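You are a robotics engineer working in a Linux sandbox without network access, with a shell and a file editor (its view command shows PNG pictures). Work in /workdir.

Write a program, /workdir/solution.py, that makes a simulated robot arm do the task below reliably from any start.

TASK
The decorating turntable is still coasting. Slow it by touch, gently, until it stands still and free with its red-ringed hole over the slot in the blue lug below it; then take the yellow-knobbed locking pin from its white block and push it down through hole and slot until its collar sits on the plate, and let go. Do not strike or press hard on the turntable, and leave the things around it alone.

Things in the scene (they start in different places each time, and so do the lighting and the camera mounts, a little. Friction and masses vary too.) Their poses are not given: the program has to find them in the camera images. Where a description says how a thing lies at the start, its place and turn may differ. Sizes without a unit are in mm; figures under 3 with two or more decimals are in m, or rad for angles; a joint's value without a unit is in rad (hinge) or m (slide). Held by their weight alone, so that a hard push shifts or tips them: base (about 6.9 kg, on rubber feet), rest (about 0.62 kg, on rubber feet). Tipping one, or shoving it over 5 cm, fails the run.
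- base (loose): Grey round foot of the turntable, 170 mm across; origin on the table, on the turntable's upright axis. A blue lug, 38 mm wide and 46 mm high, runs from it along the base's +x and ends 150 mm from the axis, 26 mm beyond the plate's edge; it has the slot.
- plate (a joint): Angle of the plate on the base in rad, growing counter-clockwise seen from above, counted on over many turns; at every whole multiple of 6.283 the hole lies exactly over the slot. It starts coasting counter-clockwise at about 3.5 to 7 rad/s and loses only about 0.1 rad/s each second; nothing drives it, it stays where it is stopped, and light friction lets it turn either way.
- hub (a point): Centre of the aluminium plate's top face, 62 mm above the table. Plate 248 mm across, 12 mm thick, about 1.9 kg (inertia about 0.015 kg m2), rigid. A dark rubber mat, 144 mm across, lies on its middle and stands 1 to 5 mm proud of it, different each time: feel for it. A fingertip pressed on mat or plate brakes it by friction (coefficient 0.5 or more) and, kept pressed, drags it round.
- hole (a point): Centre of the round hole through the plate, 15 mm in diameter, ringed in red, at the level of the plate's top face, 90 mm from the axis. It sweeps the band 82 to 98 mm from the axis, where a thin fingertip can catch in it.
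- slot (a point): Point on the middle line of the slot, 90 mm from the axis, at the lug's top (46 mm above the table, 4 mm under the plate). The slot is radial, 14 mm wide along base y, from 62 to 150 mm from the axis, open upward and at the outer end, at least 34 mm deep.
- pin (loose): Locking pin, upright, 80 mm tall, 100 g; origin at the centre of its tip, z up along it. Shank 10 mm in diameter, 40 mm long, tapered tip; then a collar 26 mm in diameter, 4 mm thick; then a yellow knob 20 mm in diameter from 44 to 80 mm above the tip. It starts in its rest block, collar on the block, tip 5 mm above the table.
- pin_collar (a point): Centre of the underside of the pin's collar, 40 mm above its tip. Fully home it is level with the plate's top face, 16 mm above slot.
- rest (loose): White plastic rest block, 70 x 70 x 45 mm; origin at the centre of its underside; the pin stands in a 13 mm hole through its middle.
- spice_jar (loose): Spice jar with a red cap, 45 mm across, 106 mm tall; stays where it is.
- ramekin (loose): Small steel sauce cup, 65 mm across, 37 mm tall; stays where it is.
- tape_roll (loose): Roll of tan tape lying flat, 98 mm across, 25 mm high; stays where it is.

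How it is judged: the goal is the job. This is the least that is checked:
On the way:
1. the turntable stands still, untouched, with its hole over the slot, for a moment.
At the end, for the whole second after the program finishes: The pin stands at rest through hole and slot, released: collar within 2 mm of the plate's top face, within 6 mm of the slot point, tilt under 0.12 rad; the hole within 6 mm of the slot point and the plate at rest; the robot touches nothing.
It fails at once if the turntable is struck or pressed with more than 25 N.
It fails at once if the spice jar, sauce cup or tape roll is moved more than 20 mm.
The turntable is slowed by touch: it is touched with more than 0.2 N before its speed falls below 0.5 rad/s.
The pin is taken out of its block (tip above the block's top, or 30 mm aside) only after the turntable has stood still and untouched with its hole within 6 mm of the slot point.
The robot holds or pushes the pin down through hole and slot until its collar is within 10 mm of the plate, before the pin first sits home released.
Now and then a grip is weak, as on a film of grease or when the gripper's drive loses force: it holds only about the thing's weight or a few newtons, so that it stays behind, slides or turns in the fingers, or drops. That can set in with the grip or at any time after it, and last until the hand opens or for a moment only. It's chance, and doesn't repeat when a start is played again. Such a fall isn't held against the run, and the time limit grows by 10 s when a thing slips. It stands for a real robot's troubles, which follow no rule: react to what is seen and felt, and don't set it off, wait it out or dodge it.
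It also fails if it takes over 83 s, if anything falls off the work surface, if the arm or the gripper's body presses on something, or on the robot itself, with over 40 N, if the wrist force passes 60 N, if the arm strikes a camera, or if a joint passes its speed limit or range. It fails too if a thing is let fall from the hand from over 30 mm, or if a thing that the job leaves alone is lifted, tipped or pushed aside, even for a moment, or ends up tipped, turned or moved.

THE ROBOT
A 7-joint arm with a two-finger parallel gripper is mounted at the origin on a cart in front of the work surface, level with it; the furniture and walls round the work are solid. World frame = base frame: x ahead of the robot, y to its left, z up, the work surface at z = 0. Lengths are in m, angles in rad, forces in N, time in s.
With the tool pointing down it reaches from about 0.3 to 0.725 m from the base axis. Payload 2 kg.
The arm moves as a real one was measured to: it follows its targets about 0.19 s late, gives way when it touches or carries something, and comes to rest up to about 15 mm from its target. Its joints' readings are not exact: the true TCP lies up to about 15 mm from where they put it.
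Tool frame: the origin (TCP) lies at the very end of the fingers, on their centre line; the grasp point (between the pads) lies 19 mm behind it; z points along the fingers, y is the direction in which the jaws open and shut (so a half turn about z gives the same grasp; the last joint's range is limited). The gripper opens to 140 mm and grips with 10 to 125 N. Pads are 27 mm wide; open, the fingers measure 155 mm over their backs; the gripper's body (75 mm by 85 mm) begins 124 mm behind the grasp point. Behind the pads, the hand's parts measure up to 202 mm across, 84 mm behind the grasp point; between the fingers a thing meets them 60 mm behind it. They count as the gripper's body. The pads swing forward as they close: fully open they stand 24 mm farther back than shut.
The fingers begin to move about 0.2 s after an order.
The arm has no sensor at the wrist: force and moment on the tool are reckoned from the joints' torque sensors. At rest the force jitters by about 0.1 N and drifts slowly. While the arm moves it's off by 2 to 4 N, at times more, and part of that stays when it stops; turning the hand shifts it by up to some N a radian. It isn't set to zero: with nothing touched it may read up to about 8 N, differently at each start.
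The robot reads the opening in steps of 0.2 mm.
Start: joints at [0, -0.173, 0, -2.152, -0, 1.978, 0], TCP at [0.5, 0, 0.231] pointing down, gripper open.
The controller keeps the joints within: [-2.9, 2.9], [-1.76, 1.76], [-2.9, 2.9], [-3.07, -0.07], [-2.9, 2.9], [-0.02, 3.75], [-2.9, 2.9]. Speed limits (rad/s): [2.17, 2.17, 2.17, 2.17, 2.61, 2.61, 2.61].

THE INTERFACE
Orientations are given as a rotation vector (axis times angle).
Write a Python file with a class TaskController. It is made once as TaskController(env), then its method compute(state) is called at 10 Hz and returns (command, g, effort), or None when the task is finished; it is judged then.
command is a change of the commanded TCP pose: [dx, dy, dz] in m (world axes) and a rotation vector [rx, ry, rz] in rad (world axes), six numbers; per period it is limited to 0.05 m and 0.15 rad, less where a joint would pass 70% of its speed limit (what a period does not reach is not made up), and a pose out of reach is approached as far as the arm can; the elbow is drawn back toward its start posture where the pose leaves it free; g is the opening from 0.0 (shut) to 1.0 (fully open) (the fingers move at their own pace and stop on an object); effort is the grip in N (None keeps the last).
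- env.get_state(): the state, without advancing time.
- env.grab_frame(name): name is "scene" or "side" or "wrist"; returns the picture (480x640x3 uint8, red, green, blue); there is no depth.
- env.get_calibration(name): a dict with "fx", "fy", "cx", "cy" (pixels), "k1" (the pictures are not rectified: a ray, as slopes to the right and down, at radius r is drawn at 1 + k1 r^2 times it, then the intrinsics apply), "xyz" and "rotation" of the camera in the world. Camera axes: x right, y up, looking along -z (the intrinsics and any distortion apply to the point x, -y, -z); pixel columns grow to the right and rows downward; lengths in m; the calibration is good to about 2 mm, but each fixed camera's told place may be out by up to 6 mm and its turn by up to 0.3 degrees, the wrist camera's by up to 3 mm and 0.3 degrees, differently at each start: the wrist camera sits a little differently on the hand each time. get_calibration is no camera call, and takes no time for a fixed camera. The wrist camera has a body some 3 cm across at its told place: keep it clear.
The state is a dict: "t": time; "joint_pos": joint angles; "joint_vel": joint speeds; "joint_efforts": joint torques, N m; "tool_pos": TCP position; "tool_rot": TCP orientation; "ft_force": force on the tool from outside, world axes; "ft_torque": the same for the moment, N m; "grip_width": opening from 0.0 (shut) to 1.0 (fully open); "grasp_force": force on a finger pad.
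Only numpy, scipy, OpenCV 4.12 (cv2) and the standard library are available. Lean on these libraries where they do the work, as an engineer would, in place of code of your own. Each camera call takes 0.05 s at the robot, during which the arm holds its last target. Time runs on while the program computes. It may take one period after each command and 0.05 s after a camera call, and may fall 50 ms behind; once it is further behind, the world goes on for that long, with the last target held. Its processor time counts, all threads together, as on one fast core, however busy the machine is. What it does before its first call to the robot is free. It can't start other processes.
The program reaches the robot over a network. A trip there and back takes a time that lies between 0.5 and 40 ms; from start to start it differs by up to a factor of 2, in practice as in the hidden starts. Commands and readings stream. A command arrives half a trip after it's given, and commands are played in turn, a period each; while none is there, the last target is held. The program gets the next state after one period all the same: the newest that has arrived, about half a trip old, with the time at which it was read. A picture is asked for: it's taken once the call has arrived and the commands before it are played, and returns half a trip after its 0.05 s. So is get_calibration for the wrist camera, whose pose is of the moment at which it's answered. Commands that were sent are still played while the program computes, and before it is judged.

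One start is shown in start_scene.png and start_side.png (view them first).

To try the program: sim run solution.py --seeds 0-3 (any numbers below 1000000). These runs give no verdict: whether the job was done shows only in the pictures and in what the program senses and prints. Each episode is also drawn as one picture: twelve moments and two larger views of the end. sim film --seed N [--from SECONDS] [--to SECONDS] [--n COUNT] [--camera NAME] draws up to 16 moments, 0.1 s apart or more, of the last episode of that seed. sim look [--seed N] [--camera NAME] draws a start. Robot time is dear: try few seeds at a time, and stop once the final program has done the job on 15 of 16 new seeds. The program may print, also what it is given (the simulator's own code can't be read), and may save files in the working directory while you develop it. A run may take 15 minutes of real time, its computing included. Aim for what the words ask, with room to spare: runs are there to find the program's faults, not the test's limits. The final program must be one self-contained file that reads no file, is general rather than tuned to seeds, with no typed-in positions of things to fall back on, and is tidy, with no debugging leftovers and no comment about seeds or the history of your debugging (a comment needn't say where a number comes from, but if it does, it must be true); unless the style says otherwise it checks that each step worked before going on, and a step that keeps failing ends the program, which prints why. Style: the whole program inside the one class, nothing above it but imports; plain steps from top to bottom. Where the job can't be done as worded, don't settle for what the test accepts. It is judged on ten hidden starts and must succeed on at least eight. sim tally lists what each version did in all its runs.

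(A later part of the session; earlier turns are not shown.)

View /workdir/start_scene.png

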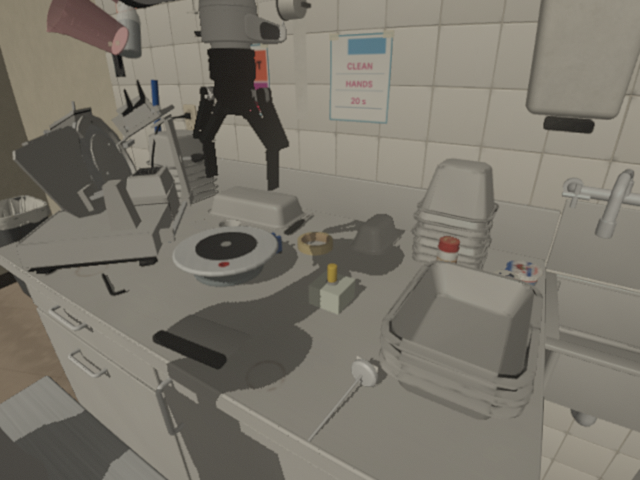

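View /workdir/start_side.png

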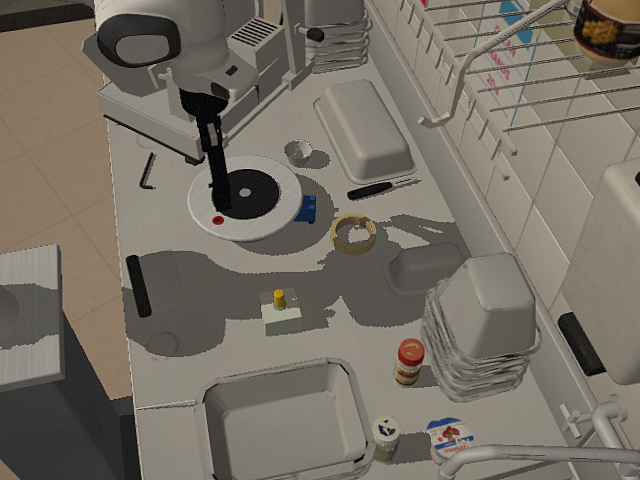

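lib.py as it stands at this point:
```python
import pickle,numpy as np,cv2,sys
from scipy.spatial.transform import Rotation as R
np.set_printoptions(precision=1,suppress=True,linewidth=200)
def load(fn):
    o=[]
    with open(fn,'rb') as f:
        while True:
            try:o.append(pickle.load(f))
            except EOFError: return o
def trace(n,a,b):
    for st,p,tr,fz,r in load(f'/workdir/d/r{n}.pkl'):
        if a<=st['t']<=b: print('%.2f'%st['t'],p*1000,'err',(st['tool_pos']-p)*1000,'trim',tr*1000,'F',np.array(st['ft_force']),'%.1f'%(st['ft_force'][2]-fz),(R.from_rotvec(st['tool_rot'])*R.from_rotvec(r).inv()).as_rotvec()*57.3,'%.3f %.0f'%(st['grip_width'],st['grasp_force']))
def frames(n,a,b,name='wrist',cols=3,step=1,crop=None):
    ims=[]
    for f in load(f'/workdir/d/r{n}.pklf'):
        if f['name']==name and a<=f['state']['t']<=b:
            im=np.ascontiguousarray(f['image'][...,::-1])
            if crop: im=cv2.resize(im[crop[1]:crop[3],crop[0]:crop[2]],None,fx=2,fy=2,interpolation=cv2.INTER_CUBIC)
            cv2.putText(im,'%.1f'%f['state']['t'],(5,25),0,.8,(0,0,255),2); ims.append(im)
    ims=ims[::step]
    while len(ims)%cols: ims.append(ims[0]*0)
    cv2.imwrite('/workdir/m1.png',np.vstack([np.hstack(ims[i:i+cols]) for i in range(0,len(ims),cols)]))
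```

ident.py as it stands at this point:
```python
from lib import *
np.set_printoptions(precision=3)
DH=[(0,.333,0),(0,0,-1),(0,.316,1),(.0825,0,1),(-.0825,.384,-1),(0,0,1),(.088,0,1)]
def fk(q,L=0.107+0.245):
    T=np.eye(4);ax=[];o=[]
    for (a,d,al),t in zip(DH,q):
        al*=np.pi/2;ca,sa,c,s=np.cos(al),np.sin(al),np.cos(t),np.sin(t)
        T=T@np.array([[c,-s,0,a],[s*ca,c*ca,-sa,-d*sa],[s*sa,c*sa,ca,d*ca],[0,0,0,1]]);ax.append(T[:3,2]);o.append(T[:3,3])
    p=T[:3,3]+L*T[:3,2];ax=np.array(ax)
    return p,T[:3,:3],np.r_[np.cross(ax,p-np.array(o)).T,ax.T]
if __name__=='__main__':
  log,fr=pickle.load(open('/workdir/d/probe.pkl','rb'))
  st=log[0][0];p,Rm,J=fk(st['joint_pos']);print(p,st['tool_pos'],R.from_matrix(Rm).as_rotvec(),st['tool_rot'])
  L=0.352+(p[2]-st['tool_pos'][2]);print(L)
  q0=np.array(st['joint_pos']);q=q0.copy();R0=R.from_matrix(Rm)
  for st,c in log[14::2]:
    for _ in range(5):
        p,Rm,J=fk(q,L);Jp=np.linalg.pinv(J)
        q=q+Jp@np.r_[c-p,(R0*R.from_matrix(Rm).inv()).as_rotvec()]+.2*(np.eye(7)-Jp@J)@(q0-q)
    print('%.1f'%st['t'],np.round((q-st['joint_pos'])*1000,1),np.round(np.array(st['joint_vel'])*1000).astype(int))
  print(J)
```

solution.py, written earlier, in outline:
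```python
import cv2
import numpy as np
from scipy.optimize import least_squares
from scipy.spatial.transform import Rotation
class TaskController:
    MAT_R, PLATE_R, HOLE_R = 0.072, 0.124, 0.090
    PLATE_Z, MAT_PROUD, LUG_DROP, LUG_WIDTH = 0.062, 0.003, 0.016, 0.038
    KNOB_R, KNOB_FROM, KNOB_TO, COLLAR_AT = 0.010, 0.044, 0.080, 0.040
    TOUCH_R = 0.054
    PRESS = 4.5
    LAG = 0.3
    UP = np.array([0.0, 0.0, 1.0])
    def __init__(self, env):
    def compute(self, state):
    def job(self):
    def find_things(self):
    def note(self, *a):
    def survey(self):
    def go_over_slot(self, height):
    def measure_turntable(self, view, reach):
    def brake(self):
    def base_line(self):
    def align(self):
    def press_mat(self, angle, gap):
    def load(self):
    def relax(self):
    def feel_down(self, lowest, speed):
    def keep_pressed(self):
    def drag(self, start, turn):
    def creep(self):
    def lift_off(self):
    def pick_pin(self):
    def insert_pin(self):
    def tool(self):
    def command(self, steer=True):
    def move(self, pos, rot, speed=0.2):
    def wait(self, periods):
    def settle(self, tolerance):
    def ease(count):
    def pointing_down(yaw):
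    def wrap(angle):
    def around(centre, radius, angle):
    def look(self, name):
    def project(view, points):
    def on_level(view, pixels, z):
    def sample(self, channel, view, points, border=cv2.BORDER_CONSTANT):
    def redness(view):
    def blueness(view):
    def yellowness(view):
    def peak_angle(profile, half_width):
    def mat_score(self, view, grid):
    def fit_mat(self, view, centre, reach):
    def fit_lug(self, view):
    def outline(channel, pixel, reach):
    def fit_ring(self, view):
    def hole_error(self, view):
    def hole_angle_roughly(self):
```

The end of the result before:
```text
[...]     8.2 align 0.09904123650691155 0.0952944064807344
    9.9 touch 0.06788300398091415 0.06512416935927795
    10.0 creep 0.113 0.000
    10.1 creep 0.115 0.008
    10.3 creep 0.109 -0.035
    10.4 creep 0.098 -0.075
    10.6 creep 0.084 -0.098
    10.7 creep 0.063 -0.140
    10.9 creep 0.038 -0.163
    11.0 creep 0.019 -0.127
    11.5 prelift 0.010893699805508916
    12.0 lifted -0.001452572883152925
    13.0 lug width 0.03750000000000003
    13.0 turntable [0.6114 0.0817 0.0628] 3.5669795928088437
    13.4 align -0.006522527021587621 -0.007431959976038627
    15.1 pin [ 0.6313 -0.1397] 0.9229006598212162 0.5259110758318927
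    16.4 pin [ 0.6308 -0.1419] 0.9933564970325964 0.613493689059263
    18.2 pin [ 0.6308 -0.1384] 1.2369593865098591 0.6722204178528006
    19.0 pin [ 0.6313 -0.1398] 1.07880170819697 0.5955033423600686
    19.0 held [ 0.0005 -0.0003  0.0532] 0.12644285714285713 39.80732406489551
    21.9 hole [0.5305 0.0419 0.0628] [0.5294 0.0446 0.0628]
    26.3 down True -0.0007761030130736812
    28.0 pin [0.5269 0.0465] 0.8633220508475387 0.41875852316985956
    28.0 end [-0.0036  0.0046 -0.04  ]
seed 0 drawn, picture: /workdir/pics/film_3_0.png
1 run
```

```bash
cd /workdir; python3 -c "
from lib import *
trace(671290,15.5,28); frames(671290,13,30,cols=4,crop=(200,100,440,400))"
```

View /workdir/m1.png

View /workdir/pics/film_3_0.png

```text
15.57 [ 631.3 -139.7   97.9] err [0.  5.8 8.5] trim [-0.3  1.1 -0.1] F [ 0.1  2.  -5. ] 0.0 [-0.9  0.4 -0.3] 0.400 0
15.68 [ 631.3 -139.7   97.9] err [-3.2 -1.4  3.8] trim [ 0.7  1.5 -1.2] F [-0.7  3.6 -5.2] -0.1 [-0.8  0.8 -0.5] 0.400 0
15.78 [ 631.3 -139.7   97.9] err [-4.1 -3.7  2. ] trim [ 1.9  2.6 -1.8] F [-1.1  4.1 -6.1] -1.1 [-0.8  0.9 -0.5] 0.400 0
15.88 [ 631.3 -139.7   97.9] err [-3.4 -2.6  1.3] trim [ 2.9  3.4 -2.2] F [-1.9  4.4 -4.7] 0.4 [-0.8  0.8 -0.4] 0.400 0
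15.97 [ 631.3 -139.7   97.9] err [-2.4  0.3  0.2] trim [ 3.6  3.3 -2.3] F [-0.8  4.  -5.4] -0.3 [-0.7  0.8 -0.1] 0.400 0
16.07 [ 631.3 -139.7   97.9] err [-1.7  3.1 -0.5] trim [ 4.1  2.4 -2.1] F [-0.6  3.1 -5.2] -0.1 [-0.6  0.8  0.1] 0.400 0
16.18 [ 631.3 -139.7   97.9] err [-1.6  3.8 -0.7] trim [ 4.6  1.3 -1.9] F [-1.7  2.8 -5.3] -0.3 [-0.6  0.8  0.1] 0.400 0
16.27 [ 631.3 -139.7   97.9] err [-1.6  2.7 -0.5] trim [ 5.1  0.4 -1.8] F [-1.1  3.7 -4.6] 0.5 [-0.6  0.8  0. ] 0.400 0
16.38 [ 631.3 -139.8   97.1] err [-1.5  0.6  0.9] trim [ 5.5  0.6 -1.9] F [-1.9  3.7 -5. ] 0.0 [-0.6  0.7 -0.1] 0.400 0
16.52 [ 631.3 -139.9   95. ] err [-1.1 -1.9  3.8] trim [ 5.8  1.2 -2.2] F [ 0.1  3.2 -6.3] -1.3 [-0.7  0.6 -0.4] 0.400 0
16.62 [ 631.2 -140.1   91.8] err [-0.9 -1.4  6.9] trim [ 6.2  1.7 -2.4] F [-1.9  4.2 -5.8] -0.8 [-0.6  0.6 -0.3] 0.400 0
16.73 [ 631.2 -140.3   87.8] err [-0.7  1.   9.8] trim [ 6.4  1.6 -2.5] F [-1.2  3.1 -5.8] -0.8 [-0.6  0.7 -0.2] 0.400 0
16.82 [ 631.1 -140.5   83.2] err [ 0.2  3.1 12.1] trim [ 6.4  0.9 -2.6] F [-0.   2.9 -4.4] 0.6 [-0.5  0.7 -0. ] 0.400 0
16.93 [ 631.1 -140.8   78.4] err [ 0.9  3.6 13.7] trim [ 6.2 -0.  -2.7] F [-0.2  1.8 -5.1] -0.0 [-0.5  0.7  0. ] 0.400 0
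17.02 [ 631.  -141.1   73.6] err [ 1.5  2.3 14.5] trim [ 5.8 -0.5 -2.8] F [-1.5  4.7 -2.1] 3.0 [-0.5  0.7 -0.1] 0.400 0
17.12 [ 630.9 -141.3   69. ] err [ 1.8 -0.  14.5] trim [ 5.3 -0.2 -2.9] F [-2.   2.9 -3.8] 1.3 [-0.5  0.7 -0.3] 0.400 0
17.23 [ 630.9 -141.5   65. ] err [ 2.1 -1.8 13.7] trim [ 4.7  0.5 -3. ] F [-1.1  1.7 -4. ] 1.0 [-0.5  0.7 -0.5] 0.400 0
17.32 [ 630.8 -141.7   61.8] err [ 2.3 -1.9 11.9] trim [ 4.1  1.3 -3.1] F [-0.7  1.7 -4.6] 0.4 [-0.5  0.7 -0.5] 0.400 0
17.43 [ 630.8 -141.8   59.7] err [ 2.1 -0.2  9.2] trim [ 3.5  1.5 -3. ] F [-1.5  2.1 -4. ] 1.1 [-0.5  0.7 -0.4] 0.400 0
17.52 [ 630.8 -141.9   58.9] err [1.5 1.9 5.7] trim [ 3.   1.  -2.9] F [-1.9  2.9 -6.1] -1.1 [-0.4  0.7 -0.2] 0.400 0
17.62 [ 630.8 -141.9   58.9] err [0.8 2.8 2.7] trim [ 2.8  0.2 -2.8] F [-2.3  3.2 -6.6] -1.5 [-0.4  0.8 -0.2] 0.400 0
17.73 [ 630.8 -141.9   58.9] err [0.1 2.  1.2] trim [ 2.8 -0.4 -3. ] F [-1.4  5.1 -5.3] -0.3 [-0.4  0.8 -0.2] 0.400 0
17.82 [ 630.8 -141.9   58.9] err [-0.2  0.2  0.8] trim [ 2.8 -0.4 -3.2] F [-1.7  5.  -4.2] 0.8 [-0.4  0.8 -0.4] 0.400 0
17.93 [ 630.8 -141.9   58.9] err [-0.4 -1.5  0.9] trim [ 3.   0.  -3.5] F [ 0.1  3.3 -5.1] -0.1 [-0.3  0.8 -0.5] 0.400 0
18.02 [ 630.8 -141.9   58.9] err [-0.4 -1.7  0.7] trim [ 3.1  0.5 -3.7] F [ 1.1  2.9 -3.6] 1.4 [-0.3  0.7 -0.6] 0.400 0
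18.12 [ 630.8 -141.9   58.9] err [-0.  -0.5  0.4] trim [ 3.1  0.5 -3.7] F [ 0.   3.8 -5. ] 0.0 [-0.3  0.7 -0.5] 0.400 0
18.27 [ 630.8 -141.9   58.9] err [ 0.5  2.1 -0.1] trim [ 3.1  0.5 -3.7] F [-0.7  2.  -5.7] -0.7 [-0.2  0.7 -0.3] 0.400 0
18.38 [ 630.8 -141.9   58.9] err [ 0.6  2.4 -0.1] trim [ 3.1  0.5 -3.7] F [-0.7  0.6 -5.2] -0.2 [-0.2  0.7 -0.2] 0.400 0
18.48 [ 630.8 -141.9   58.9] err [ 0.5  2.  -0.1] trim [ 3.1  0.5 -3.7] F [ 0.3  1.3 -4.3] 0.8 [-0.2  0.7 -0.3] 0.241 0
18.57 [ 630.8 -141.9   58.9] err [0.7 1.6 0.2] trim [ 3.1  0.5 -3.7] F [ 0.2  2.3 -3.9] 1.1 [-0.2  0.7 -0.3] 0.126 40
18.68 [ 630.8 -141.9   58.9] err [0.8 1.6 0.1] trim [ 3.1  0.5 -3.7] F [-1.2  3.1 -4.3] 0.7 [-0.2  0.6 -0.3] 0.126 40
18.77 [ 630.8 -141.9   58.9] err [0.8 1.6 0.1] trim [ 3.1  0.5 -3.7] F [-1.7  3.1 -4.5] 0.5 [-0.2  0.6 -0.3] 0.126 40
18.88 [ 630.8 -141.9   58.9] err [0.8 1.6 0.1] trim [ 3.1  0.5 -3.7] F [-1.5  2.7 -4.4] 0.6 [-0.1  0.6 -0.3] 0.126 40
18.98 [ 630.8 -141.9   60.9] err [ 0.8  1.6 -1.9] trim [ 3.   0.1 -3.7] F [-1.3  2.3 -4.4] 0.6 [-0.1  0.6 -0.3] 0.126 40
19.12 [ 630.8 -141.9   66.3] err [ 0.8  1.6 -7.3] trim [ 3.  -0.4 -3.7] F [-0.8  2.5 -4.1] 0.9 [-0.1  0.6 -0.3] 0.126 40
19.23 [ 630.8 -141.9   74.4] err [  0.8   1.5 -15.4] trim [ 2.9 -0.8 -3.8] F [-0.7  3.7 -4. ] 1.1 [-0.1  0.6 -0.4] 0.126 40
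19.32 [ 630.8 -141.9   84.4] err [  0.9   1.5 -25.3] trim [ 2.3 -0.7 -3. ] F [-1.3  3.2 -6.8] -1.8 [-0.1  0.6 -0.4] 0.126 40
19.43 [ 630.8 -141.9   95.6] err [  1.6   0.6 -35.3] trim [ 1.8 -0.5 -2.4] F [-0.8  3.4 -7.3] -2.2 [-0.1  0.5 -0.4] 0.126 40
19.52 [ 630.8 -141.9  107.2] err [  2.3   0.5 -43.6] trim [ 1.5 -0.4 -1.9] F [-2.1  4.1 -8.6] -3.5 [-0.1  0.3 -0.4] 0.126 39
19.62 [ 630.8 -141.9  118.3] err [  2.5   0.9 -47.8] trim [ 1.2 -0.3 -1.5] F [-2.6  3.4 -7.9] -2.9 [-0.1  0.2 -0.4] 0.126 39
19.73 [ 630.8 -141.9  128.4] err [  2.5   1.  -46.5] trim [ 0.9 -0.3 -1.2] F [-1.7  3.7 -7.1] -2.1 [-0.1  0.2 -0.4] 0.126 39
19.82 [ 630.8 -141.9  136.5] err [  2.6   0.7 -41. ] trim [ 0.8 -0.2 -1. ] F [-1.4  2.9 -9. ] -4.0 [-0.1  0.  -0.5] 0.126 40
19.93 [ 630.8 -141.9  141.9] err [  5.4   0.3 -31.8] trim [ 0.6 -0.2 -0.8] F [-1.7  3.1 -6.3] -1.3 [-0.1 -0.5 -0.5] 0.126 40
20.02 [ 630.8 -141.9  143.9] err [  6.6   0.4 -20.9] trim [ 0.5 -0.1 -0.6] F [ 1.2  3.2 -6.2] -1.2 [-0.1 -0.8 -0.4] 0.126 40
20.12 [ 629.5 -138.5  143.8] err [  8.2  -2.7 -11.7] trim [ 0.4 -0.1 -0.5] F [-1.2  3.4 -5.5] -0.5 [-0.1 -0.9 -0.4] 0.126 40
20.27 [ 625.7 -129.2  143.7] err [ 11.8 -11.7  -5.1] trim [-0.8 -0.3  0.5] F [-0.7  1.8 -7.9] -2.9 [-0.1 -1.  -0.4] 0.126 40
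20.38 [ 620.  -115.1  143.5] err [ 17.4 -25.1  -4.5] trim [-0.7 -0.3  0.4] F [-1.   0.5 -7.4] -2.4 [-0.1 -1.  -0.3] 0.126 40
20.48 [612.7 -97.1 143.2] err [ 24.2 -39.8  -4.1] trim [-0.5 -0.2  0.3] F [ 2.2  1.8 -6.9] -1.9 [ 0.  -0.9 -0.1] 0.126 40
20.57 [604.4 -76.4 142.9] err [ 30.2 -52.6  -3.7] trim [-0.4 -0.2  0.2] F [-1.2  2.  -5.4] -0.4 [ 0.2 -0.7  0.3] 0.126 40
20.68 [595.4 -54.1 142.6] err [ 34.2 -60.7  -4.1] trim [-0.3 -0.1  0.2] F [-1.   0.3 -5.9] -0.8 [ 0.5 -0.4  0.4] 0.126 40
20.77 [586.2 -31.3 142.3] err [ 35.9 -63.4  -4.5] trim [-0.3 -0.1  0.2] F [ 0.3  2.5 -6.4] -1.3 [0.8 0.2 0.5] 0.126 40
20.88 [577.2  -9.  141.9] err [ 35.6 -61.8  -4.2] trim [-0.2 -0.1  0.1] F [-1.4  3.3 -7.1] -2.1 [1.1 0.7 0.6] 0.126 40
20.98 [568.9  11.7 141.6] err [ 34.7 -57.4  -3.6] trim [-0.2 -0.1  0.1] F [-1.   3.6 -6.1] -1.0 [1.2 1.  0.7] 0.126 40
21.07 [561.6  29.6 141.4] err [ 32.3 -50.8  -3. ] trim [-0.1 -0.1  0.1] F [-0.   3.7 -5.8] -0.7 [1.2 1.1 0.7] 0.126 40
21.18 [555.9  43.8 141.2] err [ 28.1 -42.   -2.7] trim [-0.1 -0.   0.1] F [-1.9  3.2 -6.1] -1.1 [1.2 1.1 0.8] 0.126 40
21.27 [552.2  53.1 141. ] err [ 22.3 -30.9  -2.6] trim [-0.1 -0.   0.1] F [-1.7  4.8 -7. ] -1.9 [1.1 1.2 0.8] 0.126 40
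21.38 [550.8  56.4 141. ] err [ 15.2 -17.2  -2.7] trim [-0.1 -0.   0. ] F [ 0.3  3.4 -6.9] -1.9 [1.1 1.2 0.8] 0.126 40
21.48 [550.8  56.4 141. ] err [ 8.4 -4.5 -2.7] trim [-0.1 -0.   0. ] F [-0.6  3.3 -5.6] -0.6 [1.  1.3 0.8] 0.126 40
21.57 [550.8  56.4 141. ] err [ 3.8  2.9 -2.6] trim [-0. -0.  0.] F [ 0.3  3.3 -6.5] -1.5 [0.9 1.2 0.8] 0.126 40
21.68 [550.8  56.4 141. ] err [ 1.6  5.3 -2.4] trim [-0.2 -1.2  0.8] F [-0.4  3.9 -7.6] -2.6 [0.9 1.2 0.8] 0.126 40
21.77 [550.8  56.4 141. ] err [ 0.9  5.  -2.4] trim [-0.1 -2.4  1.5] F [ 0.6  4.5 -6.4] -1.4 [0.9 1.2 0.7] 0.126 40
21.88 [549.9  55.8 140.4] err [ 1.9  3.9 -1.4] trim [-0.2 -3.2  1.9] F [-1.5  2.3 -5.3] -0.3 [0.9 1.2 0.5] 0.126 40
22.02 [547.6  54.1 139. ] err [5.2 1.8 1.4] trim [-0.5 -3.3  2.1] F [-1.3  3.6 -6. ] -1.0 [0.8 1.  0.2] 0.126 40
22.12 [544.3  51.7 136.9] err [8.5 2.9 3.9] trim [-0.8 -3.   2.2] F [-0.4  3.9 -6.7] -1.7 [0.8 1.  0. ] 0.126 40
22.23 [540.5  48.9 134.5] err [10.8  5.   5.6] trim [-0.9 -2.6  2.2] F [-0.2  5.  -7. ] -2.0 [ 0.8  1.1 -0. ] 0.126 40
22.32 [536.7  46.1 132.1] err [12.   7.3  6.1] trim [-1.  -2.6  2.5] F [ 0.7  3.4 -7. ] -2.0 [ 0.8  1.1 -0. ] 0.126 40
22.43 [533.4  43.7 130. ] err [12.1  8.6  5.6] trim [-1.  -3.   2.8] F [ 0.9  4.4 -5.8] -0.8 [ 0.7  1.2 -0.1] 0.126 40
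22.52 [531.1  42.  128.6] err [10.9  7.9  4.5] trim [-1.1 -3.5  3.3] F [ 1.1  3.4 -5.9] -0.8 [ 0.7  1.2 -0.3] 0.126 40
22.62 [530.2  41.4 128. ] err [8.2 5.1 3. ] trim [-1.2 -3.7  3.6] F [-0.1  4.3 -7.7] -2.6 [ 0.6  1.3 -0.6] 0.126 40
22.73 [530.2  41.4 128. ] err [5.  1.4 1.7] trim [-1.4 -3.6  3.7] F [-0.4  3.5 -7.3] -2.3 [ 0.5  1.3 -0.8] 0.126 40
22.82 [530.2  41.4 128. ] err [ 2.3 -1.2  1.1] trim [-1.5 -3.2  3.5] F [-0.4  5.6 -5.6] -0.5 [ 0.5  1.3 -0.8] 0.126 40
22.93 [530.2  41.4 128. ] err [ 0.6 -1.8  1. ] trim [-1.3 -2.8  3.2] F [-0.4  2.9 -6.1] -1.1 [ 0.5  1.2 -0.9] 0.126 40
23.02 [530.2  41.4 128. ] err [-0.1 -1.   0.8] trim [-1.  -2.6  3. ] F [-0.6  1.3 -5.3] -0.3 [ 0.5  1.2 -0.8] 0.126 40
23.12 [530.2  41.4 126. ] err [-0.2  0.2  2.4] trim [-0.6 -3.   2.9] F [-0.8  2.1 -5.4] -0.3 [ 0.5  1.2 -0.6] 0.126 40
23.38 [530.2  41.4 124. ] err [0.1 0.6 4.4] trim [-0.3 -3.3  2.7] F [-1.8  3.6 -6.4] -1.0 [ 0.5  1.1 -0.6] 0.126 40
23.48 [530.2  41.4 122. ] err [ 0.3 -0.1  6.3] trim [-0.1 -3.4  2.7] F [-0.9  4.8 -5.2] 0.2 [ 0.5  1.  -0.7] 0.126 40
23.58 [530.2  41.4 120. ] err [ 0.4 -1.1  7.5] trim [ 0.  -3.2  2.2] F [ 0.1  1.3 -6. ] -0.6 [ 0.5  1.  -0.8] 0.126 40
23.68 [530.2  41.4 118. ] err [ 0.1 -1.6  8.2] trim [ 0.2 -2.9  1.5] F [-2.8  3.  -4.2] 1.1 [ 0.5  0.9 -0.8] 0.126 40
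23.78 [530.2  41.4 116. ] err [-0.4 -1.4  8.5] trim [ 0.6 -2.6  0.8] F [-0.4  3.  -5.9] -0.2 [ 0.5  0.9 -0.8] 0.126 40
23.88 [530.2  41.4 114. ] err [-1.  -0.6  8.3] trim [ 1.1 -2.5  0.1] F [-0.8  3.  -5.9] -0.5 [ 0.5  0.8 -0.7] 0.126 40
23.98 [530.2  41.4 112. ] err [-1.3  0.2  7.7] trim [ 1.7 -2.7 -0.4] F [-0.5  3.3 -6.5] -0.8 [ 0.5  0.8 -0.6] 0.126 40
24.08 [530.2  41.4 110. ] err [-1.   0.5  7. ] trim [ 2.2 -3.  -0.7] F [-0.3  2.1 -6.9] -1.6 [ 0.5  0.8 -0.6] 0.126 40
24.18 [530.2  41.4 108. ] err [-0.4  0.   6.4] trim [ 2.5 -3.2 -0.9] F [-0.1  2.4 -3.9] 1.7 [ 0.5  0.8 -0.7] 0.126 40
24.28 [530.2  41.4 106. ] err [ 0.3 -0.8  6.1] trim [ 2.7 -3.1 -0.9] F [-0.4  2.6 -5.2] 0.6 [ 0.5  0.8 -0.7] 0.126 40
24.38 [530.2  41.4 104. ] err [ 0.8 -1.1  6.3] trim [ 2.6 -2.9 -1. ] F [-0.9  2.4 -3.2] 2.7 [ 0.5  0.8 -0.8] 0.126 40
24.48 [530.2  41.4 102. ] err [ 1.  -0.8  6.7] trim [ 2.6 -2.8 -1.2] F [-2.8  3.7 -5.3] 0.6 [ 0.5  0.8 -0.8] 0.126 40
24.58 [530.2  41.4 100. ] err [ 0.7 -0.4  6.8] trim [ 2.5 -2.8 -1.4] F [-0.5  4.4 -3.9] 2.0 [ 0.5  0.8 -0.7] 0.126 40
24.68 [530.2  41.4  98. ] err [ 1.  -0.3  6.8] trim [ 2.4 -2.9 -1.7] F [-2.5  4.2 -3.9] 2.0 [ 0.5  0.7 -0.7] 0.126 40
24.78 [530.2  41.4  96. ] err [ 0.7 -0.5  6.5] trim [ 2.4 -2.9 -1.8] F [-1.7  5.1 -5. ] 0.5 [ 0.5  0.7 -0.7] 0.126 40
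24.88 [530.2  41.4  94. ] err [ 0.3 -0.6  6. ] trim [ 2.5 -2.9 -1.8] F [-2.9  3.1 -5.6] -0.1 [ 0.5  0.8 -0.7] 0.126 40
24.98 [530.2  41.4  92. ] err [ 0.1 -0.7  5.7] trim [ 2.7 -2.8 -1.7] F [ 0.2  2.1 -5.3] -0.1 [ 0.5  0.8 -0.7] 0.126 40
25.08 [530.2  41.4  90. ] err [-0.1 -0.4  5.8] trim [ 3.  -2.8 -1.7] F [-1.3  4.9 -6.1] -0.8 [ 0.5  0.8 -0.7] 0.126 40
25.18 [530.2  41.4  88. ] err [-0.1  0.4  6.5] trim [ 3.2 -3.1 -1.8] F [-1.7  4.  -6.9] -1.7 [ 0.5  0.9 -0.6] 0.126 40
25.28 [530.2  41.4  86. ] err [0.1 1.  7.3] trim [ 3.5 -3.5 -2.2] F [-2.   3.3 -3.6] 1.6 [ 0.5  0.9 -0.6] 0.126 40
25.38 [530.2  41.4  84. ] err [0.1 1.2 7.7] trim [ 3.7 -4.1 -2.7] F [ 0.1  4.2 -4.1] 1.0 [ 0.5  0.9 -0.5] 0.126 40
25.48 [530.2  41.4  82. ] err [-0.1  1.3  6.8] trim [ 3.9 -4.6 -3. ] F [-2.   4.4 -2.7] 2.5 [ 0.5  0.9 -0.5] 0.126 40
25.58 [530.2  41.4  80. ] err [-0.4  1.2  5.5] trim [ 4.3 -5.1 -2.8] F [ 0.1  5.  -4.8] 0.5 [ 0.5  1.  -0.6] 0.126 40
25.68 [530.2  41.4  78. ] err [-0.7  1.1  4.5] trim [ 4.8 -5.6 -2.4] F [-2.3  5.  -3.4] 1.7 [ 0.5  1.1 -0.6] 0.126 40
25.78 [530.2  41.4  76. ] err [-0.8  1.1  4.5] trim [ 5.4 -6.1 -1.9] F [-2.5  5.9 -2.3] 2.9 [ 0.5  1.1 -0.6] 0.126 40
25.88 [530.2  41.4  74. ] err [-0.8  1.1  5.4] trim [ 6.  -6.6 -1.7] F [-3.   5.9 -4.1] 0.5 [ 0.5  1.2 -0.6] 0.126 40
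25.98 [530.2  41.4  72. ] err [-0.8  1.1  6.6] trim [ 6.6 -7.  -1.9] F [-2.1  5.7 -1.9] 3.0 [ 0.5  1.2 -0.6] 0.126 40
26.08 [530.2  41.4  70. ] err [-0.6  1.2  7.4] trim [ 7.1 -7.5 -2.3] F [-2.5  6.8 -2.7] 2.2 [ 0.5  1.2 -0.6] 0.126 40
26.18 [530.2  41.4  68. ] err [-0.3  1.4  7.4] trim [ 7.5 -8.1 -2.8] F [-4.8  6.   1.2] 5.7 [ 0.5  1.2 -0.6] 0.126 40
26.28 [530.2  41.4  68. ] err [-0.3  1.4  7.2] trim [ 7.5 -8.1 -2.8] F [-5.7  6.3  1.3] 5.4 [ 0.5  1.2 -0.6] 0.126 40
26.43 [530.2  41.4  68. ] err [-0.3  1.4  7.2] trim [ 7.5 -8.1 -2.8] F [-5.9  5.9  1.7] 5.8 [ 0.5  1.2 -0.6] 0.126 40
26.53 [530.2  41.4  68. ] err [-0.3  1.5  7.2] trim [ 7.5 -8.1 -2.8] F [-6.   5.3  2. ] 6.0 [ 0.5  1.2 -0.5] 0.126 40
26.63 [530.2  41.4  68. ] err [ 2.7 -0.3  6. ] trim [ 7.5 -8.1 -2.8] F [-1.6  3.7 -4.7] -0.6 [ 0.5  0.8 -0.6] 0.286 0
26.73 [530.2  41.4  68. ] err [ 4.6 -3.7  3.3] trim [ 7.5 -8.1 -2.8] F [-0.2  2.  -5.6] -1.5 [ 0.5  0.6 -0.8] 0.400 0
26.83 [530.2  41.4  68. ] err [ 4.9 -5.7  1. ] trim [ 7.5 -8.1 -2.8] F [-0.8  1.9 -4.7] -0.6 [ 0.5  0.7 -0.9] 0.400 0
26.93 [530.2  41.4  73.2] err [ 4.9 -6.  -5.2] trim [ 6.3 -6.9 -2.8] F [-1.6  3.8 -5.2] -1.1 [ 0.5  0.7 -0.9] 0.400 0
27.03 [530.2  41.4  86.1] err [  4.9  -5.9 -18.2] trim [ 5.1 -5.7 -2.8] F [-1.2  3.6 -4.8] -0.8 [ 0.5  0.7 -0.9] 0.400 0
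27.13 [530.2  41.4 103. ] err [  4.8  -5.1 -35. ] trim [ 4.1 -4.6 -2.2] F [-1.3  2.4 -5.7] -1.6 [ 0.5  0.7 -0.8] 0.400 0
27.23 [530.2  41.4 119.8] err [  5.8  -3.1 -49.5] trim [ 3.3 -3.7 -1.8] F [ 0.   3.3 -7.4] -3.3 [ 0.5  0.5 -0.6] 0.400 0
27.33 [530.2  41.4 132.8] err [  8.3  -1.6 -54.3] trim [ 2.6 -2.9 -1.4] F [-1.6  3.6 -7.9] -3.8 [ 0.5 -0.1 -0.4] 0.400 0
27.43 [530.2  41.4 138. ] err [  9.3  -1.5 -44.8] trim [ 2.1 -2.3 -1.1] F [-1.3  3.3 -5.3] -1.3 [ 0.5 -0.2 -0.4] 0.400 0
27.53 [530.2  41.4 138. ] err [ 10.   -1.4 -26.9] trim [ 1.7 -1.9 -0.9] F [-1.1  3.3 -4.6] -0.5 [ 0.5 -0.4 -0.4] 0.400 0
27.63 [530.2  41.4 138. ] err [ 10.4  -1.2 -11.5] trim [ 1.3 -1.5 -0.7] F [-1.6  3.5 -6.1] -2.0 [ 0.5 -0.8 -0.3] 0.400 0
27.73 [530.2  41.4 138. ] err [10.  -0.8 -2.9] trim [ 0.1 -1.4  0.1] F [-1.4  2.5 -6.1] -2.0 [ 0.5 -1.  -0.3] 0.400 0
27.83 [530.2  41.4 138. ] err [ 9.6 -0.3 -0.5] trim [-1.1 -1.5  0.3] F [-2.1  3.7 -6.1] -2.0 [ 0.5 -1.1 -0.2] 0.400 0
27.93 [530.2  41.4 138. ] err [ 8.6  0.1 -0.7] trim [-1.1 -1.5  0.3] F [-2.6  3.3 -5.9] -1.8 [ 0.5 -1.  -0.2] 0.400 0
```

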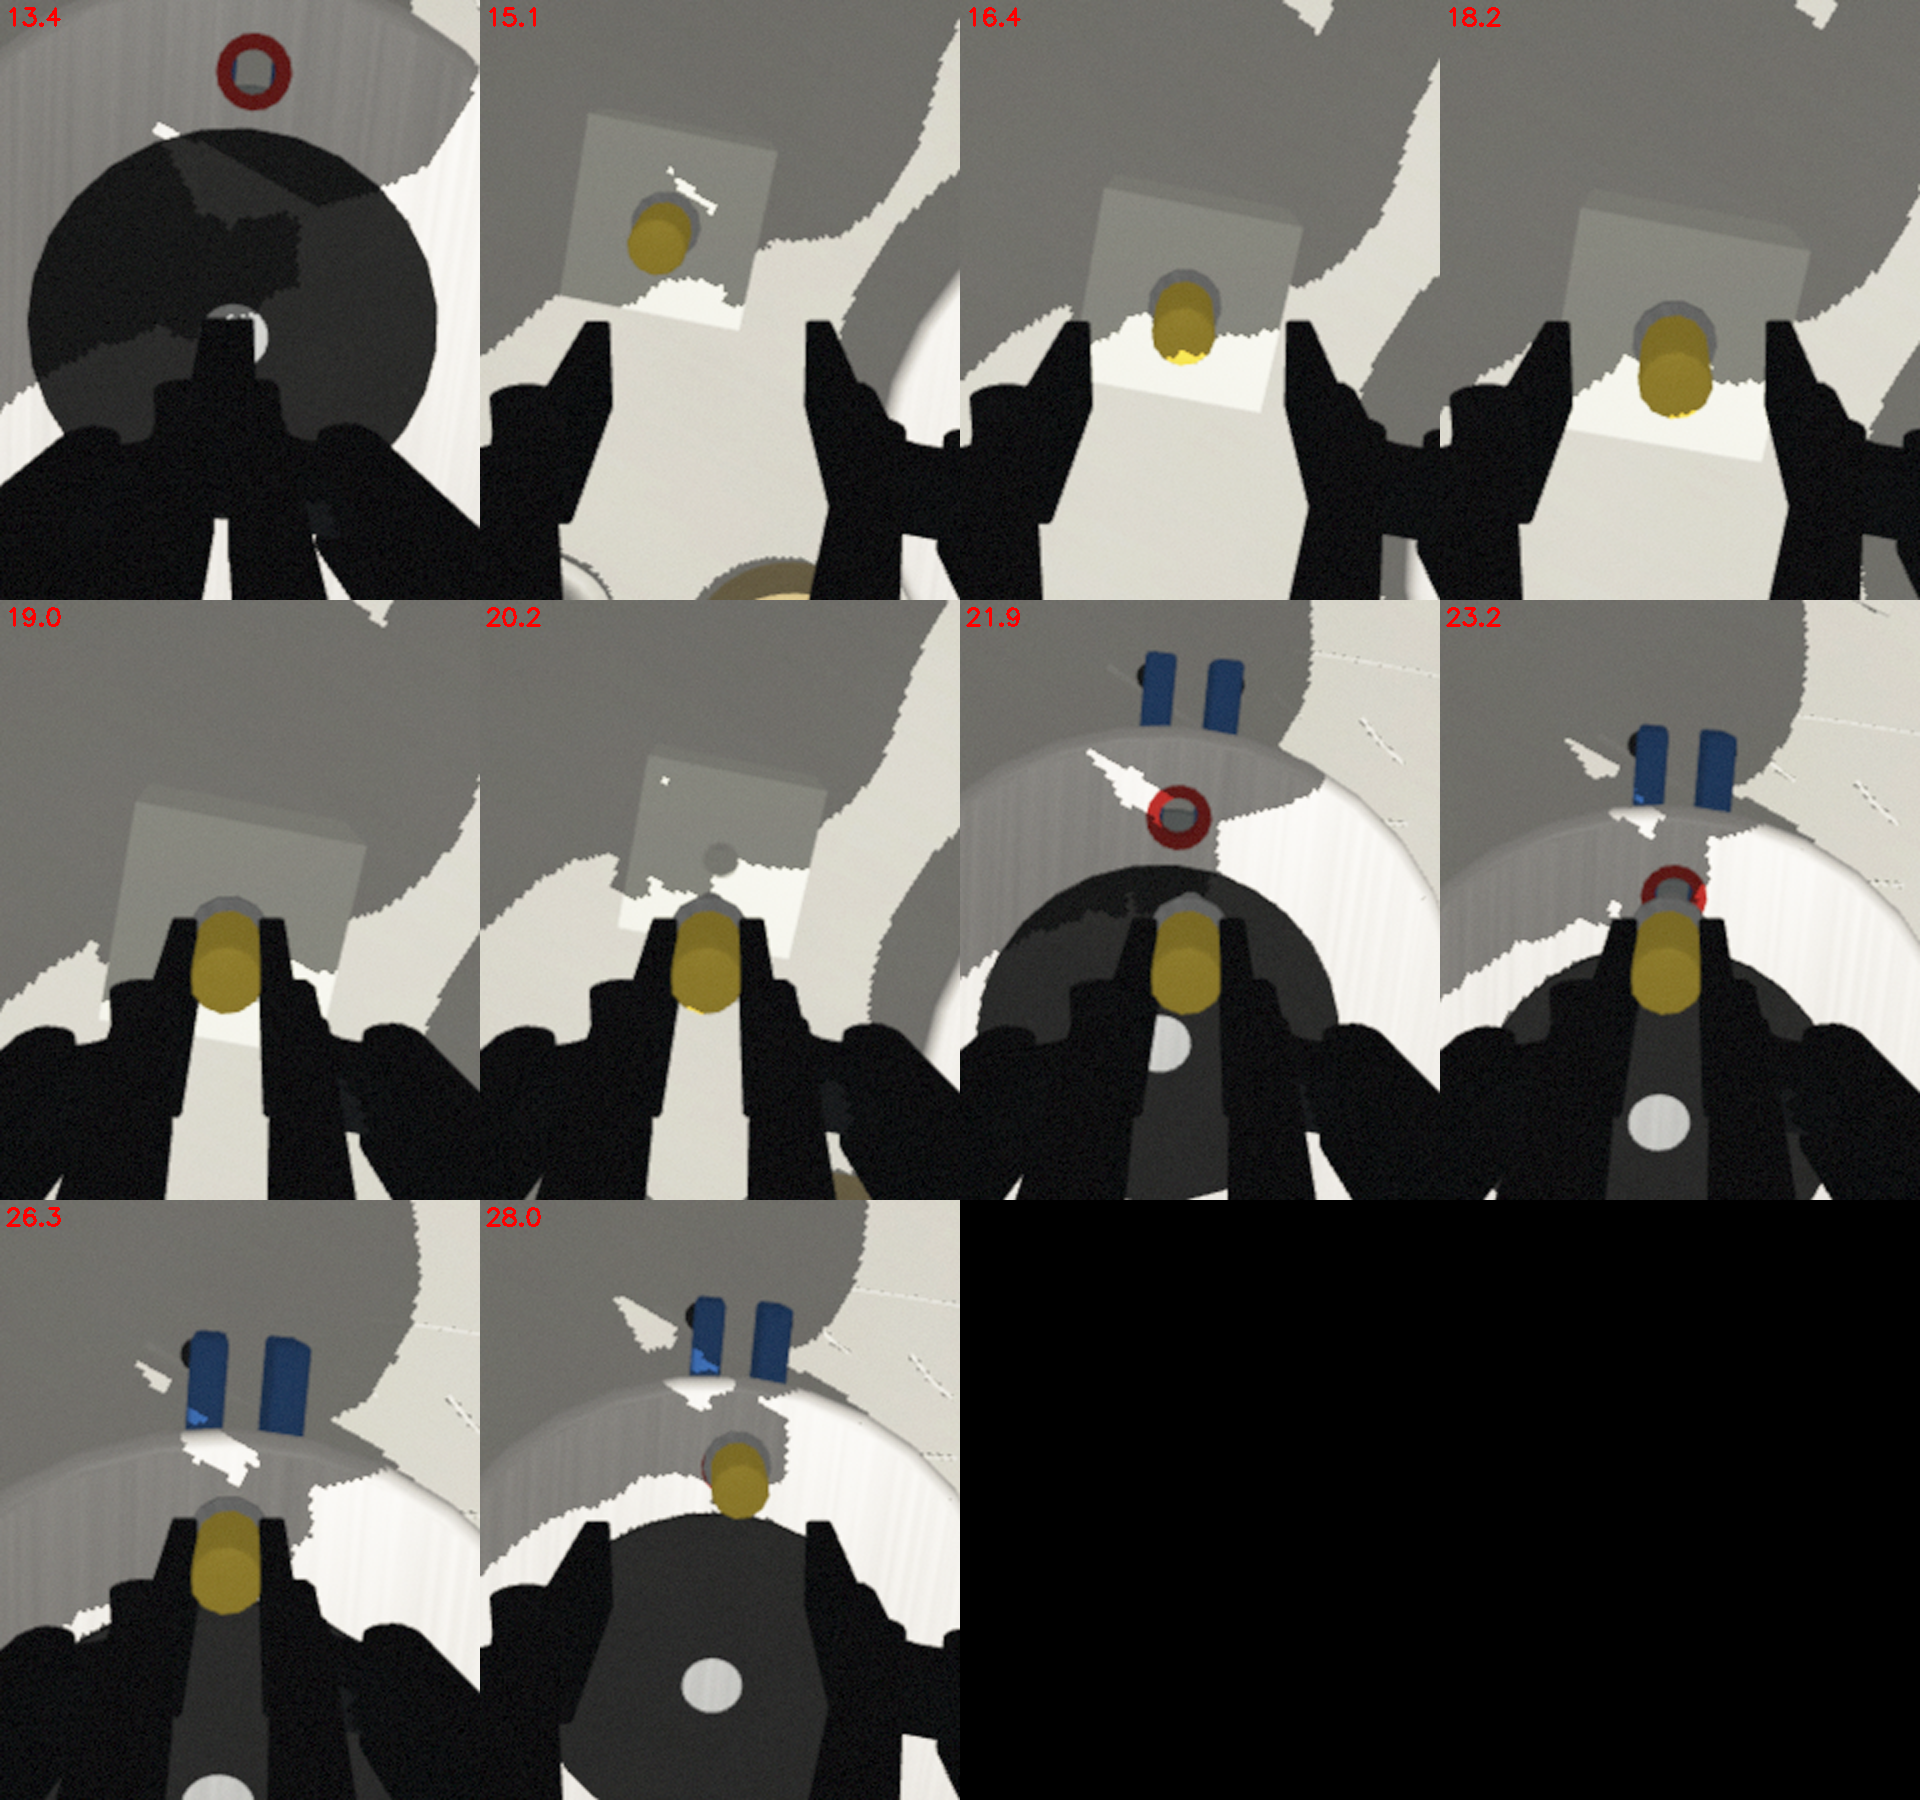

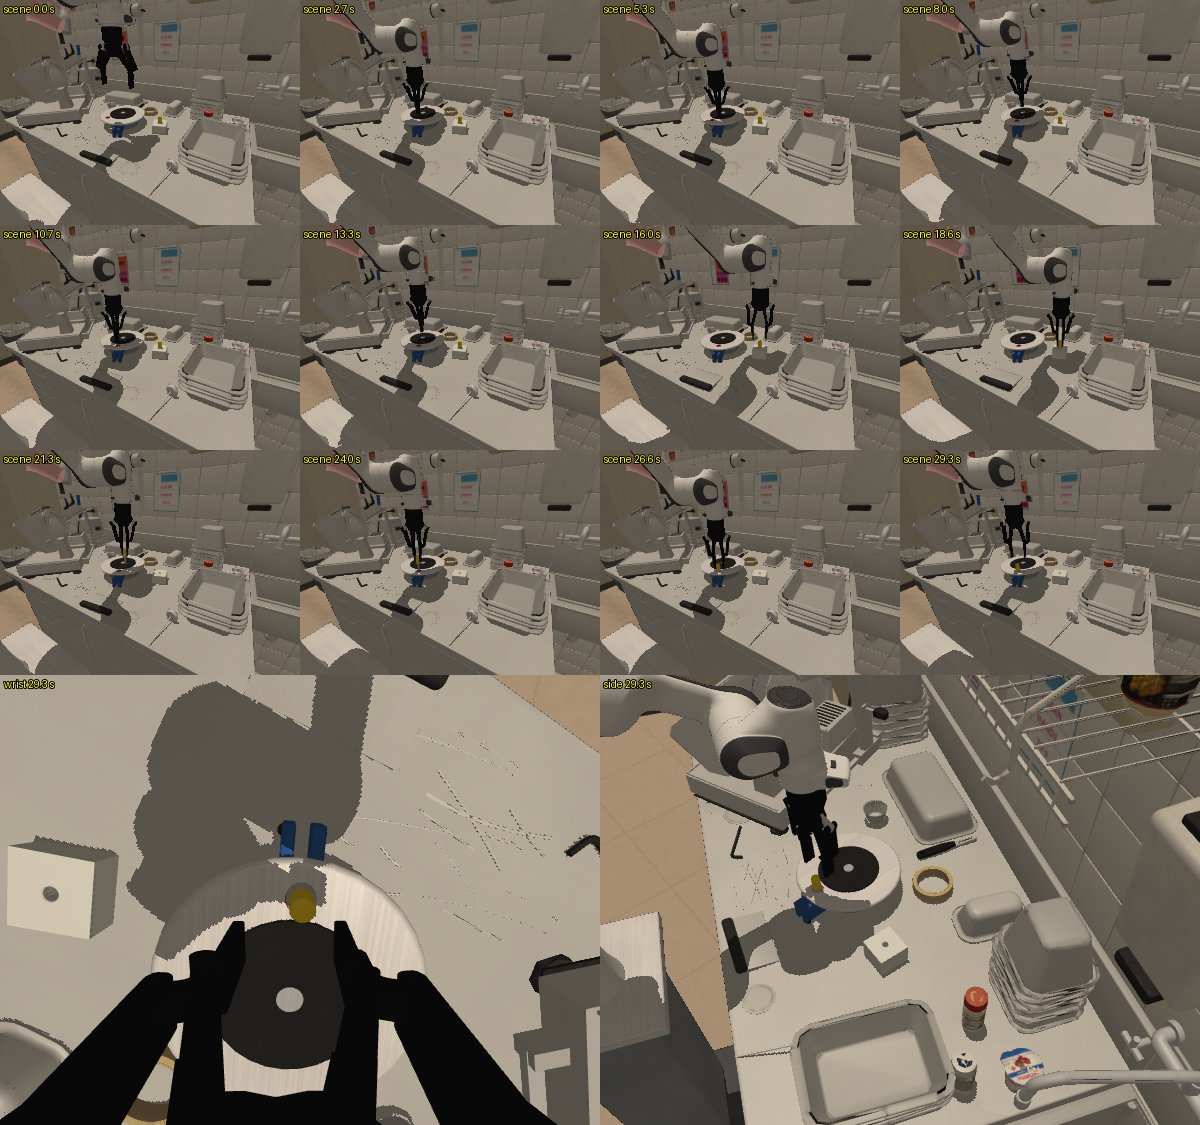

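```bash
cd /workdir; cat >> lib.py <<'E'
def ctl():
    import solution
    c=object.__new__(solution.TaskController); c.note=lambda *a:None; c.state={'t':0}; return c
def views(n,name=None):
    return [dict(f,image=f['image'].astype(np.float32)) for f in load(f'/workdir/d/r{n}.pklf') if name in (None,f['name'])]
E
python3 - <<'E'
from lib import *
from ident import fk
c=ctl()
for v in views(671290,'wrist')[1:]:
    m=c.fit_mat(v,v['hub']+[0,0,.003],.015)
    if m is None: continue
    c.hub=m-[0,0,.003]; c.slot_angle=v['slot_angle']; a=c.fit_lug(v); h=c.fit_ring(v)
    J=fk(v['state']['joint_pos'],.351)[2]; vel=J@v['state']['joint_vel']
    print('%.2f'%v['state']['t'],m*1000,a and round(a,4),None if h is None else (h*1000,round(c.hole_error(v)-c.slot_angle+(a or 0),4),round(np.linalg.norm(h-c.hub)*1000,1)),'v',vel[:3]*1000,'p',v['state']['tool_pos']*1000)
E
```

```text
1.61 [613.268  80.581  68.623] 3.5652 None v [21.167  1.844 18.948] p [587.016  80.267 141.959]
6.31 [610.733  84.092  66.435] 3.5742 (array([524.86 ,  57.12 ,  63.435]), np.float64(0.1283), np.float64(90.0)) v [-0.858  0.181 -0.496] p [569.324  53.166  67.835]
7.76 [611.381  82.256  65.127] 3.5688 (array([525.752,  53.104,  62.127]), np.float64(0.0991), np.float64(90.5)) v [ -7.314   5.317 -40.503] p [602.431  75.225 113.68 ]
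8.21 [612.006  81.931  67.766] 3.5688 (array([526.382,  52.853,  64.766]), np.float64(0.0998), np.float64(90.4)) v [ 4.423 -0.526 10.162] p [604.862  75.727 114.588]
9.96 [610.371  84.354  70.222] 3.5724 (array([525.684,  54.585,  67.222]), np.float64(0.0928), np.float64(89.8)) v [ 0.697  0.782 -0.037] p [554.496  79.925  67.866]
10.12 [610.469  84.202  69.831] 3.5724 (array([525.636,  54.678,  66.831]), np.float64(0.0959), np.float64(89.8)) v [ 1.214 -0.844  0.776] p [554.513  79.913  67.877]
10.27 [610.376  84.114  70.305] 3.5724 (array([525.7  ,  54.229,  67.305]), np.float64(0.0915), np.float64(89.8)) v [-0.724 -4.097 -0.421] p [554.557  79.599  67.876]
10.42 [610.218  84.156  70.617] 3.5742 (array([525.956,  53.282,  67.617]), np.float64(0.0814), np.float64(89.7)) v [ 3.58  -3.699  0.764] p [554.624  79.015  67.864]
10.57 [609.945  84.18   71.343] 3.5742 (array([526.216,  52.022,  68.343]), np.float64(0.0659), np.float64(89.7)) v [ 2.045 -4.34   0.354] p [554.729  78.276  67.863]
10.72 [610.089  83.967  70.694] 3.5733 (array([526.912,  50.283,  67.694]), np.float64(0.0469), np.float64(89.7)) v [ 1.869 -7.286 -0.289] p [554.869  77.265  67.862]
10.87 [610.127  83.986  70.477] 3.5742 (array([527.766,  48.293,  67.477]), np.float64(0.0237), np.float64(89.8)) v [ 1.343 -5.845  0.44 ] p [555.017  76.199  67.861]
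11.02 [610.2    83.997  70.175] 3.5724 (array([528.517,  46.765,  67.175]), np.float64(0.0031), np.float64(89.8)) v [-0.336 -4.212 -0.768] p [555.124  75.412  67.86 ]
11.47 [610.286  84.212  69.684] 3.5724 (array([528.951,  46.143,  66.684]), np.float64(-0.007), np.float64(89.8)) v [-0.685  0.137 -0.425] p [555.16   75.148  67.86 ]
12.02 [611.458  83.618  71.552] 3.5706 (array([529.998,  45.522,  68.552]), np.float64(-0.0084), np.float64(89.9)) v [ 7.479  0.811 47.657] p [561.975  76.019  85.475]
12.97 [611.384  81.715  65.797] 3.567 (array([529.341,  43.899,  62.797]), np.float64(-0.0065), np.float64(90.3)) v [ -6.703  -5.345 -30.544] p [599.769  76.734 110.828]
13.43 [612.132  81.994  67.982] 3.5688 (array([530.067,  44.163,  64.982]), np.float64(-0.0048), np.float64(90.4)) v [6.524 0.279 7.998] p [602.481  76.47  112.64 ]
15.07 [609.458  82.614  61.597] None (array([527.33 ,  45.8  ,  58.597]), np.float64(-3.563), np.float64(90.0)) v [ 5.216 32.265 -1.868] p [ 642.469 -112.043  120.704]
16.43 [609.179  80.334  61.554] None (array([527.484,  43.768,  58.554]), np.float64(-3.5625), np.float64(89.5)) v [  2.167 -20.697   6.095] p [ 629.97  -140.285   98.283]
19.02 [608.227  81.941  62.37 ] None None v [ 0.04  -1.097 -0.035] p [ 631.627 -140.23    58.995]
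20.18 [609.232  80.463  64.08 ] None (array([527.177,  43.941,  61.08 ]), np.float64(-3.5604), np.float64(89.8)) v [-1.386  2.373 51.29 ] p [ 637.612 -141.08   135.273]
21.93 [611.837  79.493  68.297] 3.5679 (array([530.126,  41.713,  65.297]), np.float64(-0.0068), np.float64(90.0)) v [  6.559 -27.157   9.558] p [552.18   58.402 139.44 ]
23.18 [610.662  81.749  68.644] 3.5715 (array([529.387,  43.914,  65.644]), np.float64(-0.0058), np.float64(89.7)) v [ 0.404  6.671 -1.325] p [530.011  42.045 128.342]
27.98 [610.299  81.046  68.539] 3.567 None v [-6.676  1.789 -3.904] p [538.326  41.617 137.175]
```

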